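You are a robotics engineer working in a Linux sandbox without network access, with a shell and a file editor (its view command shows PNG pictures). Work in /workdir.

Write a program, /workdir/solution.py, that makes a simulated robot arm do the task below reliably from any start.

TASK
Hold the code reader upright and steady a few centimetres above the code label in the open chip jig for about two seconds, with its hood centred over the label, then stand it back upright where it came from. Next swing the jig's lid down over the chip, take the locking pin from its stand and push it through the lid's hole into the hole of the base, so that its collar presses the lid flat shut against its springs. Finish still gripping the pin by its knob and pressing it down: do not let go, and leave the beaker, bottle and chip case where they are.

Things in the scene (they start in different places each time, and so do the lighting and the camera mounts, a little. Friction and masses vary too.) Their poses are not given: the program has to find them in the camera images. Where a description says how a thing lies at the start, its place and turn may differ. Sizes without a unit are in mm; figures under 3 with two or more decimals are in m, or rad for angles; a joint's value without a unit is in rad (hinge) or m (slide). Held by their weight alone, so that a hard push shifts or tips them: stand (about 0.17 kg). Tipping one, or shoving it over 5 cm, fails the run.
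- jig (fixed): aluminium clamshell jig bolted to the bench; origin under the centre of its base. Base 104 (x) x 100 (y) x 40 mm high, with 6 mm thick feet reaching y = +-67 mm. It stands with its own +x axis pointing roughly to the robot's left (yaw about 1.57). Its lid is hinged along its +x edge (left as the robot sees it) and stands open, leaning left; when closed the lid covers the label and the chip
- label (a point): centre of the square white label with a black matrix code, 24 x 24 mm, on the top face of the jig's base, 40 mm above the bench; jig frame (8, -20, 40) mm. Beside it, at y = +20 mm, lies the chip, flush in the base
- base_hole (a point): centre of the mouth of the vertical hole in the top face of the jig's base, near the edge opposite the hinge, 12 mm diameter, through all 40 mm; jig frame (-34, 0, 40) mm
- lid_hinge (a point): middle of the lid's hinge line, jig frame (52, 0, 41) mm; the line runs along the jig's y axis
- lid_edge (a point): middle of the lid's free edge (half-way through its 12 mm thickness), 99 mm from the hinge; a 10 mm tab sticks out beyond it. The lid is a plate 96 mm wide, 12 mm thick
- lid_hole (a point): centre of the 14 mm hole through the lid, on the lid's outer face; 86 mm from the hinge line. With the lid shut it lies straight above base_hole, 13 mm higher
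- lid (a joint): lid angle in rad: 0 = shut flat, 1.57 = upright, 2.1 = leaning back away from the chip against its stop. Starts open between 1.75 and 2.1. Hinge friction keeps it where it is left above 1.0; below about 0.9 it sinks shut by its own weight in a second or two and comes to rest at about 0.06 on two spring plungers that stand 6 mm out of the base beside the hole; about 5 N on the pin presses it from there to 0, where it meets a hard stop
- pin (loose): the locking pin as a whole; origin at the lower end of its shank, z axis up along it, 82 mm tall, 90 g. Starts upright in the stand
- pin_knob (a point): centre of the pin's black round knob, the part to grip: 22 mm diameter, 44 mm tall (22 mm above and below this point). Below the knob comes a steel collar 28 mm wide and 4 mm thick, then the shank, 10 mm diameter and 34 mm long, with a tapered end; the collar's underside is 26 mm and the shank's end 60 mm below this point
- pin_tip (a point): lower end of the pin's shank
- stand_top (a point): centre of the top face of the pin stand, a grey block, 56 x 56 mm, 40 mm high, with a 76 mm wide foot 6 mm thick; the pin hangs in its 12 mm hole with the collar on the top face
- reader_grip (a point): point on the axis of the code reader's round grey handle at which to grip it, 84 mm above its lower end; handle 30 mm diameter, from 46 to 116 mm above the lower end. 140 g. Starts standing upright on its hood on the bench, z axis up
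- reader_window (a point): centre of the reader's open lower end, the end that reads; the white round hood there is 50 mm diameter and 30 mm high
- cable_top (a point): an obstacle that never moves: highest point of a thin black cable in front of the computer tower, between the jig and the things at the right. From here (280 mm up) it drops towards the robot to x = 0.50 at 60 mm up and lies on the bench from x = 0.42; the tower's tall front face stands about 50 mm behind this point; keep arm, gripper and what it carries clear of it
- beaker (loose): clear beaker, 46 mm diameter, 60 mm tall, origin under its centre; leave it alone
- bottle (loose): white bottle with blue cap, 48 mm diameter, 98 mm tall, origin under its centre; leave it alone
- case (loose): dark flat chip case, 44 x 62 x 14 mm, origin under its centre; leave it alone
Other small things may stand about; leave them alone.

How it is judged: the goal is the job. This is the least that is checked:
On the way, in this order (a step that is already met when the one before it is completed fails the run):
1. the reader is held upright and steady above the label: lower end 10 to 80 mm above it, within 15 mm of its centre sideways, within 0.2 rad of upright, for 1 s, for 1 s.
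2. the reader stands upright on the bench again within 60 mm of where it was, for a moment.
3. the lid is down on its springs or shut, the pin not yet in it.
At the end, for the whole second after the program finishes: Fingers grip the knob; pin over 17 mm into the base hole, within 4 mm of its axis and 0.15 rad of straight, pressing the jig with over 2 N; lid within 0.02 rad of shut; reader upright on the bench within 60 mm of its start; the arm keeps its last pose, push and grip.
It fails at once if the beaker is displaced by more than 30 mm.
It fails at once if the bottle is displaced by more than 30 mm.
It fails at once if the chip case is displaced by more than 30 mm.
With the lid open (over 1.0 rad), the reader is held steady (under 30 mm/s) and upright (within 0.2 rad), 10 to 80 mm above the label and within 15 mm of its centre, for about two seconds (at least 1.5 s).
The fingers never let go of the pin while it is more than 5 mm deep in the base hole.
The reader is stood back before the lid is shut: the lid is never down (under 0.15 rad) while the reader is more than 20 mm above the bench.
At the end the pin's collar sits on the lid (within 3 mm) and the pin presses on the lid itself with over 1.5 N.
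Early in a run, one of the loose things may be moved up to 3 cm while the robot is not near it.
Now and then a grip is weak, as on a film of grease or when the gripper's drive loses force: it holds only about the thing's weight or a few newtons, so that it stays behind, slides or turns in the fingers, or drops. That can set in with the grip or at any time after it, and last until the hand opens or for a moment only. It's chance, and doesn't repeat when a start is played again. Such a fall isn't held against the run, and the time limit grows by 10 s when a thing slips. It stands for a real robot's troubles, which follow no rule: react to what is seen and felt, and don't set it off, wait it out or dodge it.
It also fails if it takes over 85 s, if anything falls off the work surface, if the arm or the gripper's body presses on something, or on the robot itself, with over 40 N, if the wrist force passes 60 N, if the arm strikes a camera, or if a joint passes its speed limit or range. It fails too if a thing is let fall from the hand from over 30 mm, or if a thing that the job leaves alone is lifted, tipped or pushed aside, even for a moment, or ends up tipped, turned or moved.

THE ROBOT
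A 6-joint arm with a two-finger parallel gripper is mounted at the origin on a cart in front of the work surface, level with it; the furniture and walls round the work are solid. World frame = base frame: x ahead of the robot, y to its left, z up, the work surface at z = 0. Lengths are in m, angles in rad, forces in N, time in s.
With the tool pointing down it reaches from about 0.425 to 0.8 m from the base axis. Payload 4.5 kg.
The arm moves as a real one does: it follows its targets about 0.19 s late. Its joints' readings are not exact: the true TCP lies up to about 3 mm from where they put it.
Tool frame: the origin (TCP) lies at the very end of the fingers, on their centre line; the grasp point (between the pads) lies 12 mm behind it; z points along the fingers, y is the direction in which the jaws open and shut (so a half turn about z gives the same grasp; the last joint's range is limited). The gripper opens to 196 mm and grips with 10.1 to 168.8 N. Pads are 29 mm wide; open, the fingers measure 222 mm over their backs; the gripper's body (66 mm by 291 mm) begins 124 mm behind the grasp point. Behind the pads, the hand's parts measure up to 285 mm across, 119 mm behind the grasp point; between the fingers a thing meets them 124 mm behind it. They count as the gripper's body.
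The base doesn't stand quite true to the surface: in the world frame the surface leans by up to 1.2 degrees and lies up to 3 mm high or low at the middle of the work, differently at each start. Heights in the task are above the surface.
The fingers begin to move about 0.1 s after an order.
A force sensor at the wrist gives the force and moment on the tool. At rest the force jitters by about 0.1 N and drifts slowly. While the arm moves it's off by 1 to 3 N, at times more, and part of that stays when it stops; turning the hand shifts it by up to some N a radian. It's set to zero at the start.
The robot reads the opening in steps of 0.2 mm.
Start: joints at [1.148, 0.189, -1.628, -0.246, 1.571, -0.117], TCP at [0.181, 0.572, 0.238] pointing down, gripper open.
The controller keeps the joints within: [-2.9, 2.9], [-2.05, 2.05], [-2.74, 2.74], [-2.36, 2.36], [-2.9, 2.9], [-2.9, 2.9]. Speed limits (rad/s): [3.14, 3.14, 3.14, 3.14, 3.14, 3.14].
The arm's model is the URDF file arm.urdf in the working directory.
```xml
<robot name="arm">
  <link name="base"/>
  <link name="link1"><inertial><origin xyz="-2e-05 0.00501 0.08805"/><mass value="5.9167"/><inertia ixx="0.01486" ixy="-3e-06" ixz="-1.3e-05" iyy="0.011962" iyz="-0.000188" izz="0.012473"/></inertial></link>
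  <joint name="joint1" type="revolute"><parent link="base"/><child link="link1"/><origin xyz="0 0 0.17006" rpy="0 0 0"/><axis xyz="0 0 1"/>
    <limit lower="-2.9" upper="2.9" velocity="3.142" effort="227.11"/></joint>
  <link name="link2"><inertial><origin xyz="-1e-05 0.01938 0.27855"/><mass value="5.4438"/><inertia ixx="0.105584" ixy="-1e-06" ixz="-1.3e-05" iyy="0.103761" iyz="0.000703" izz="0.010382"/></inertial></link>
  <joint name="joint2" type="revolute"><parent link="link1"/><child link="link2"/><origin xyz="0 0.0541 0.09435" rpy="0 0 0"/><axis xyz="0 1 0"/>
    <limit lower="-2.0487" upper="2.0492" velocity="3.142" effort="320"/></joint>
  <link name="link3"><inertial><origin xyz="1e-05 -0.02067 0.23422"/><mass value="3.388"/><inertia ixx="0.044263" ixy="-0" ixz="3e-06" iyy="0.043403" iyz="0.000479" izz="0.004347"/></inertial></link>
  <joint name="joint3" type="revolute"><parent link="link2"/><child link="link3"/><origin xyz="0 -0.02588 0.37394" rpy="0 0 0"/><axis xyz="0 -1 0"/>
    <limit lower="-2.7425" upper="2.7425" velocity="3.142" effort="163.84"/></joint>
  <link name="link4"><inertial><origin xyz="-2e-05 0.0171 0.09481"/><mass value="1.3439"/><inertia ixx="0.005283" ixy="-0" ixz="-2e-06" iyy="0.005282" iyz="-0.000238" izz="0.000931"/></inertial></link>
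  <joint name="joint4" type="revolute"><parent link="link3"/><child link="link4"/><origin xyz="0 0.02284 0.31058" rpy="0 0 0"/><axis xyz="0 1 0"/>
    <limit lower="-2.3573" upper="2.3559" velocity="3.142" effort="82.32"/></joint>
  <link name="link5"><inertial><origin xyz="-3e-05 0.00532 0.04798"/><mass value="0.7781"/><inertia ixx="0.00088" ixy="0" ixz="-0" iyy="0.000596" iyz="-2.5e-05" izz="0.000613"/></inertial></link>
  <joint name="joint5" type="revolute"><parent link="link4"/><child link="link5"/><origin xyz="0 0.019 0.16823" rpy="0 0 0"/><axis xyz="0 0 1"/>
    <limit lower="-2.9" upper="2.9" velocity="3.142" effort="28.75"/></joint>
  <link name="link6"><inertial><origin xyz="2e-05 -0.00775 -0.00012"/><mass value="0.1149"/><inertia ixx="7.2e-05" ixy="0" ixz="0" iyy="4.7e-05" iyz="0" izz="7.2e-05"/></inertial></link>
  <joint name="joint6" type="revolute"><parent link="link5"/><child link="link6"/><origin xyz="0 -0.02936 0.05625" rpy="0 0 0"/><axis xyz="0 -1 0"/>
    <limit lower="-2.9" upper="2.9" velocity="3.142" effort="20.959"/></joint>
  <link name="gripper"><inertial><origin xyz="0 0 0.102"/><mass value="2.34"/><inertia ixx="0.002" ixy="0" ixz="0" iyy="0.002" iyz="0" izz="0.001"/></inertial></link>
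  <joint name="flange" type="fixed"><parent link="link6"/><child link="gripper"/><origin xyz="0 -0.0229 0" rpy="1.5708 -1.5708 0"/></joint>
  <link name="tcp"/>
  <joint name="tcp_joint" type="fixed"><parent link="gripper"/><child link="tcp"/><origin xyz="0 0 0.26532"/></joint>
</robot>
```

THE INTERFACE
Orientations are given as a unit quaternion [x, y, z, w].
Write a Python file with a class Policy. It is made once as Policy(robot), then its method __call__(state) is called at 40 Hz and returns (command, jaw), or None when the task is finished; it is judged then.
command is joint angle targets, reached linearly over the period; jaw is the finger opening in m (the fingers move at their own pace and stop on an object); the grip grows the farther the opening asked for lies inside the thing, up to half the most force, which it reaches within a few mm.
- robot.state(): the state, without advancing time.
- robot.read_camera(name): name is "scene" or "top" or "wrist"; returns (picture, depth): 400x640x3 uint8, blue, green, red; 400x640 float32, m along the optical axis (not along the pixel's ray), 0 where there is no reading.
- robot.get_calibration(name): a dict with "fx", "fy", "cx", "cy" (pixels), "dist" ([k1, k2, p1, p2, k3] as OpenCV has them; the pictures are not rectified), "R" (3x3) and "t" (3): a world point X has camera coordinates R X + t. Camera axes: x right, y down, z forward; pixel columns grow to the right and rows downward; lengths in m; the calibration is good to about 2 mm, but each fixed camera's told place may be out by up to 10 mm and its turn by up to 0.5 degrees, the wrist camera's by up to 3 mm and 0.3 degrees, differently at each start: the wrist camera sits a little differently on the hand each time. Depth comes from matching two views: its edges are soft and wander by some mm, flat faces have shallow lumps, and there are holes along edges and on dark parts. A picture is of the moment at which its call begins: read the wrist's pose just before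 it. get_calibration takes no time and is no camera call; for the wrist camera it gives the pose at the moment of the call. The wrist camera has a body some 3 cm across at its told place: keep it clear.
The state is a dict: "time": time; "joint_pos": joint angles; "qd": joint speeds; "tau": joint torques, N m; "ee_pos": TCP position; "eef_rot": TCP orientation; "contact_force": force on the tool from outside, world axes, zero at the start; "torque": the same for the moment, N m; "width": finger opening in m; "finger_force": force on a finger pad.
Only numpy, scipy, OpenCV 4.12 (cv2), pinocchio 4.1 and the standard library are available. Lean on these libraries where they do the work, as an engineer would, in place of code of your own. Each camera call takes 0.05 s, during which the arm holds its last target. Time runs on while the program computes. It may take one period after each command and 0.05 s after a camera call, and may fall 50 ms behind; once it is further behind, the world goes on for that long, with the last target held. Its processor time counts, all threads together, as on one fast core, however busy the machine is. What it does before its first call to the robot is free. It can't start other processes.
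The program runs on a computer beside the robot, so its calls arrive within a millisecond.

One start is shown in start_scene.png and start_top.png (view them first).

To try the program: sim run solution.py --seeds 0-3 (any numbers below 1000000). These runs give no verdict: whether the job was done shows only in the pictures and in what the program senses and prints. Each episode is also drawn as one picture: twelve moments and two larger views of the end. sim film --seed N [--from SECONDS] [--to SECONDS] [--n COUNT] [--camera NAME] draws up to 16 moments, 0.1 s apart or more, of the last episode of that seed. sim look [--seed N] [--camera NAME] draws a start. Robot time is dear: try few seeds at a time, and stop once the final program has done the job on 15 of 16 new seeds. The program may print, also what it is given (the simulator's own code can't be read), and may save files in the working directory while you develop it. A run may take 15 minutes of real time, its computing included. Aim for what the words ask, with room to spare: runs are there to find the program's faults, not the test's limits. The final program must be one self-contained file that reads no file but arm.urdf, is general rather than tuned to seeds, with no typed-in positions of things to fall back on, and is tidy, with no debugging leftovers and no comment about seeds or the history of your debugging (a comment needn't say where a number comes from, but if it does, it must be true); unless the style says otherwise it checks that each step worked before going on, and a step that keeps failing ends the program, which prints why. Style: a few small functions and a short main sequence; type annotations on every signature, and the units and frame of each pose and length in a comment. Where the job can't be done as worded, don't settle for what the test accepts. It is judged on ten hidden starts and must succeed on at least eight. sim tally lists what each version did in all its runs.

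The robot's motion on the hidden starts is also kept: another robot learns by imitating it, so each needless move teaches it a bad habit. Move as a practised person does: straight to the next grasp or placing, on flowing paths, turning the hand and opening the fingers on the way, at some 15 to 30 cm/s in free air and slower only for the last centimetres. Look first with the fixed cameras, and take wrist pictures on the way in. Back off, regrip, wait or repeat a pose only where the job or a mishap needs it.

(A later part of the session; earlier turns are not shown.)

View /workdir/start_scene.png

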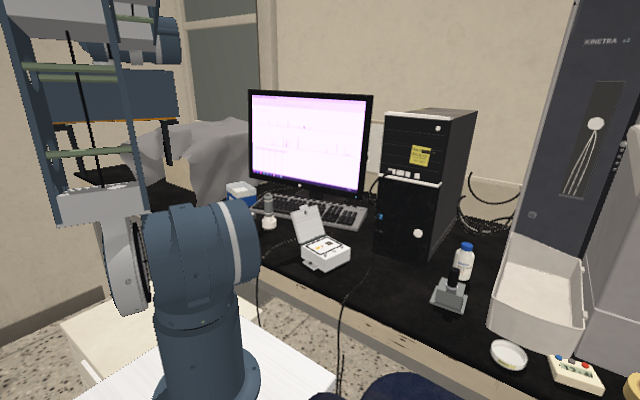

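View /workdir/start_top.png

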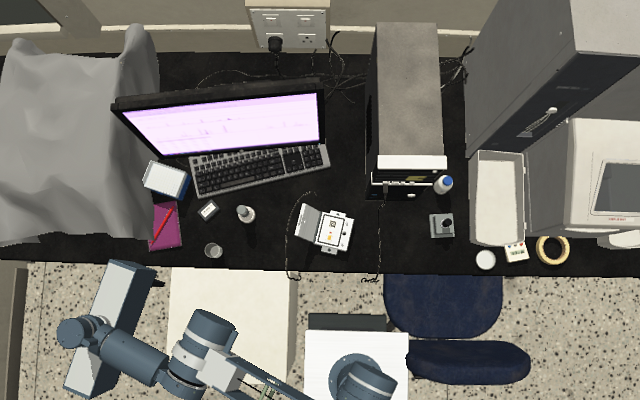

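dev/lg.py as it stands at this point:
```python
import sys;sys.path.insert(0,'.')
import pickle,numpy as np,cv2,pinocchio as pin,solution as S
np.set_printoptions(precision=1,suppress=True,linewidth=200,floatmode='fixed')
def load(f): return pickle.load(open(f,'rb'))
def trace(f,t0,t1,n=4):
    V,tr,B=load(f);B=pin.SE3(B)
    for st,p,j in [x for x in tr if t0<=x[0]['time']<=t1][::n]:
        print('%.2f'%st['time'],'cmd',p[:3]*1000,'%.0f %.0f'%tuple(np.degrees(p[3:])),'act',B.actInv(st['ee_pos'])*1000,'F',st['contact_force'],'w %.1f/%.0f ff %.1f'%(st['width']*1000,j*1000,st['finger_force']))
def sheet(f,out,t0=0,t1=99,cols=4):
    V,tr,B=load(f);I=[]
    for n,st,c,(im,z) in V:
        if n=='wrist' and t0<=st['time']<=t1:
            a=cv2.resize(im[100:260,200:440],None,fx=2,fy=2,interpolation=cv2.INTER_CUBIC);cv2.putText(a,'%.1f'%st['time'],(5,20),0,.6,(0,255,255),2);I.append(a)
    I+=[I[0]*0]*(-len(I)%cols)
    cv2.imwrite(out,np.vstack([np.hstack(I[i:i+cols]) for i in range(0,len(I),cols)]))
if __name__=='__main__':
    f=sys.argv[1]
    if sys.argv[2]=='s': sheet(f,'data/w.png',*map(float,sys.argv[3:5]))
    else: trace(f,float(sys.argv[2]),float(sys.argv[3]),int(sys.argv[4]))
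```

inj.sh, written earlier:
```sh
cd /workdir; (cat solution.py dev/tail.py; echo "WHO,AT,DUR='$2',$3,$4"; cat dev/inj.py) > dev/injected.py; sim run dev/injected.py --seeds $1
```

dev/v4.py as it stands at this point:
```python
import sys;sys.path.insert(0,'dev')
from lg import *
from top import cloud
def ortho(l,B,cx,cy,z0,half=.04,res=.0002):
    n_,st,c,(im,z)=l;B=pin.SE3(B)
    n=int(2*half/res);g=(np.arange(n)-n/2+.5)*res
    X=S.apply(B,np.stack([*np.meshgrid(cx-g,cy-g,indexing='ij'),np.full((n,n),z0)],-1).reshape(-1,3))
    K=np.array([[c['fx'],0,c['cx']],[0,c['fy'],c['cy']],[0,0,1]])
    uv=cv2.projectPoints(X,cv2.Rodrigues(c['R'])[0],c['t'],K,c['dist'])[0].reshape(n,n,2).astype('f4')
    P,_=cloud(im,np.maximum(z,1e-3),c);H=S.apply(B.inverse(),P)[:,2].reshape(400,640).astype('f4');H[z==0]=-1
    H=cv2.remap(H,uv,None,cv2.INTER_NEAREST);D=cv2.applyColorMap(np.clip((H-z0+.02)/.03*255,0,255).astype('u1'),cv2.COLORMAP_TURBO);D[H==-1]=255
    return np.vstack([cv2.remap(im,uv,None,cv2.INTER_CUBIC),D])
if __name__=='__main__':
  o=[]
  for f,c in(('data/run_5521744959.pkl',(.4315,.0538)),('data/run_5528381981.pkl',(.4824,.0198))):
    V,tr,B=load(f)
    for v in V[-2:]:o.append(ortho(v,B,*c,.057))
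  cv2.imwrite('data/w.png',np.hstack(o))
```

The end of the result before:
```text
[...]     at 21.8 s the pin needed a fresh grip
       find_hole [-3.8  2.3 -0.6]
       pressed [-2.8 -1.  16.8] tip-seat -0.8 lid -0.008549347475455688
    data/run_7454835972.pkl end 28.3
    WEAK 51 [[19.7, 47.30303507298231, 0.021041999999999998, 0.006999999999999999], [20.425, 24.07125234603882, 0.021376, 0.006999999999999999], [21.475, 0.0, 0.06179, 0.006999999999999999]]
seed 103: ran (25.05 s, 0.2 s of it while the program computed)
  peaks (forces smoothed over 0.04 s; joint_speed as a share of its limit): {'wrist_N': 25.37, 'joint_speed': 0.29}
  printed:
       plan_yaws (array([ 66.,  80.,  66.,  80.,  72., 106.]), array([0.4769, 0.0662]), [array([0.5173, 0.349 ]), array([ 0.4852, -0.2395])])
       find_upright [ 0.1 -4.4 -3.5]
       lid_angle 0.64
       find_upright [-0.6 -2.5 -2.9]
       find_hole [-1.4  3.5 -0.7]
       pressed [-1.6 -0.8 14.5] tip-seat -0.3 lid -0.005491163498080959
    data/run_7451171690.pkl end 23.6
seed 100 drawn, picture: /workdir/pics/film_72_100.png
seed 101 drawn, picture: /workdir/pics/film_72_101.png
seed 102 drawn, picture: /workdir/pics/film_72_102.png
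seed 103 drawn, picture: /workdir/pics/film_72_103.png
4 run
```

```bash
cd /workdir; bash dev/inj.sh 104 reader 0.0 0.8 | grep -v drawn; bash dev/inj.sh 105 pin 0.0 0.8| grep -v drawn; bash dev/inj.sh 100 reader 3.3 0.3| grep -v drawn
(cat solution.py dev/tail.py; cat <<'E'
_fh=find_hole;_n=[0]
def find_hole(v,j):
    h=_fh(v,j)
    if h is not None and _n[0]==0: _n[0]=1; h=h+[0.007,0,0]
    return h
_sv=survey
def survey(v,c):
    sc=_sv(v,c); sc.feet[READER]=sc.feet[READER]+[-0.01,0.029,0]; sc.feet[PIN]=sc.feet[PIN]+[-0.028,0.012,0]; return sc
E
) > dev/injected2.py; sim run dev/injected2.py --seeds 106-107| grep -v drawn
python3 - <<'E'
import sys;sys.path.insert(0,'dev')
from lg import *
im=np.zeros((900,1800,3),'u1')
for k,f in enumerate(['data/run_7455983084.pkl','data/run_7453308300.pkl','data/run_7454835972.pkl']):
    V,tr,B=load(f);t=np.array([x[0]['time'] for x in tr]);p=np.array([x[0]['ee_pos'] for x in tr]);v=np.linalg.norm(np.diff(p,axis=0),axis=1)/np.diff(t)
    y=290+300*k
    cv2.polylines(im,[np.c_[t[1:]*60,y-v*800].astype('i4')],0,(0,255,0));cv2.polylines(im,[np.c_[t*60,y-p[:,2]*1000].astype('i4')],0,(255,200,0))
    cv2.polylines(im,[np.c_[t*60,y-150-np.array([x[1][3] for x in tr])*40].astype('i4')],0,(0,0,255))
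    for s in range(30):cv2.putText(im,str(s),(s*60,y+8),0,.35,(255,255,255))
    print([(round(t[i],1),round(t[i+1]-t[i],2),round(v[i],2)) for i in np.nonzero(np.diff(t)>.08)[0]])
cv2.imwrite('data/w.png',im)
E
```

View /workdir/data/w.png

```text
seed 104: ran (29.09 s, 0.19 s of it while the program computed)
  peaks (forces smoothed over 0.04 s; joint_speed as a share of its limit): {'wrist_N': 26.9, 'joint_speed': 0.46}
  printed:
       plan_yaws (array([ 89.,  89.,  86.,  86.,  77., 103.]), array([0.4391, 0.0583]), [array([0.4514, 0.287 ]), array([ 0.4009, -0.2119])])
       find_upright [-0.1 -0.3 -1. ]
    at 4.2 s the reader has slipped out of the fingers
       find_upright [-1.  -0.2 -0.1]
       lid_angle 0.65
       find_upright [-1.  -1.2 -1.4]
    at 19.4 s the pin has slipped out of the fingers
       find_upright [-1.   0.9 -0.1]
       find_hole [-0.8  3.3 -0.5]
       pressed [-3.6 -0.6 18.6] tip-seat -0.8 lid -0.006145152510008398
    data/run_7515949023.pkl end 27.7
    WEAK 43 [[3.3667, 0.0, 0.030895, 0.015], [3.9917, 0.0, 0.032063999999999995, 0.015], [19.4167, 5.59672012925148, 0.019205, 0.006999999999999999]]
1 run
seed 105: ran (31.82 s, 0.3 s of it while the program computed)
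  peaks (forces smoothed over 0.04 s; joint_speed as a share of its limit): {'wrist_N': 23.23, 'joint_speed': 0.42}
  printed:
       plan_yaws (array([ 77.,  83.,  77.,  86.,  95., 106.]), array([0.4942, 0.0677]), [array([ 0.5217, -0.2814]), array([0.4854, 0.3111])])
       find_upright [ 3.4 -2.1  1.7]
       lid_angle 0.7
       find_upright [ 5.7  0.5 -0.2]
    at 22.3 s the pin has slipped out of the fingers
       find_upright [1.  0.8 0. ]
       find_hole [ 1.2  2.7 -0.3]
       pressed [ 0.7 -0.5 12.2] tip-seat -0.6 lid -0.004339979948228656
    data/run_7561429530.pkl end 30.4
    WEAK 29 [[21.45, 0.0, 0.022879, 0.006999999999999999], [21.85, 0.0, 0.024048, 0.006999999999999999], [22.25, 0.0, 0.019205, 0.006999999999999999]]
1 run
seed 100: ran (28.27 s, 0.17 s of it while the program computed)
  peaks (forces smoothed over 0.04 s; joint_speed as a share of its limit): {'wrist_N': 31.96, 'joint_speed': 0.29}
  printed:
       plan_yaws (array([80., 80., 77., 77., 63., 95.]), array([0.4343, 0.0745]), [array([0.4981, 0.3099]), array([ 0.4265, -0.2014])])
       find_upright [-1.8  4.  -1. ]
    at 9.3 s the reader has shifted in the fingers
       lid_angle 0.64
       find_upright [-2.8  2.2 -2.3]
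       find_hole [ 0.4  1.9 -0.4]
       pressed [-3.  -0.6 16.8] tip-seat -0.6 lid -0.0005455619459696498
    data/run_7603145747.pkl end 26.9
    WEAK 10 [[6.7167, 0.11113148764707148, 0.03006, 0.015], [6.8917, 0.08363606873899698, 0.031897, 0.015], [6.9917, 0.14292604755610228, 0.030393999999999997, 0.015]]
1 run
seed 106: ran (30.12 s, 0.2 s of it while the program computed)
  peaks (forces smoothed over 0.04 s; joint_speed as a share of its limit): {'wrist_N': 30.37, 'joint_speed': 0.32}
  printed:
       plan_yaws (array([-26., -26., -23., -20.,  -3., -20.]), array([0.4712, 0.0834]), [array([0.5384, 0.3297]), array([ 0.4241, -0.1933])])
       find_upright [ 14.  -23.6  -0.7]
       lid_angle 0.67
       find_upright [ 32.7 -16.2  -0.5]
    at 19.2 s the pin needed a fresh grip
       find_hole [ 1.8 -0.9  0.5]
       pressed [-2.2  0.2 18.9] tip-seat 33.3 lid 0.00782721526725158
    at 23.2 s the pin has not gone home
       find_hole [ 1.7 -1.2  0.4]
       pressed [-3.  -0.3 17.3] tip-seat -0.6 lid 0.008695405034373896
    data/run_7644519600.pkl end 28.7
    WEAK 42 [[17.4, 47.30318874120712, 0.021041999999999998, 0.006999999999999999], [18.025, 22.675505876541138, 0.021543, 0.006999999999999999], [18.95, 0.0, 0.06179, 0.006999999999999999]]
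seed 107: ran (31.24 s, 0.22 s of it while the program computed)
  peaks (forces smoothed over 0.04 s; joint_speed as a share of its limit): {'wrist_N': 27.43, 'joint_speed': 0.33}
  printed:
       plan_yaws (array([ 72.,  95.,  72.,  95., 106., 120.]), array([0.4513, 0.037 ]), [array([ 0.472 , -0.2229]), array([0.3935, 0.3518])])
       find_upright [ 10.6 -29.3  -2.1]
       lid_angle 0.67
       find_upright [26.4 -9.6 -0.4]
       find_hole [-2.5  1.5 -0.4]
       pressed [-1.6  0.9 18.5] tip-seat 33.3 lid -0.0018187754744580231
    at 24.5 s the pin has not gone home
       find_hole [-1.6  1.4 -0.5]
       pressed [-3.1 -0.6 18. ] tip-seat -0.5 lid -7.795453689263265e-05
    data/run_7640646392.pkl end 29.8
2 run
[(np.float64(0.0), np.float64(0.32), np.float64(0.0))]
[(np.float64(0.0), np.float64(0.35), np.float64(0.0)), (np.float64(10.6), np.float64(0.13), np.float64(0.0)), (np.float64(13.7), np.float64(0.12), np.float64(0.0))]
[(np.float64(0.0), np.float64(0.35), np.float64(0.0)), (np.float64(12.9), np.float64(0.12), np.float64(0.0))]
```

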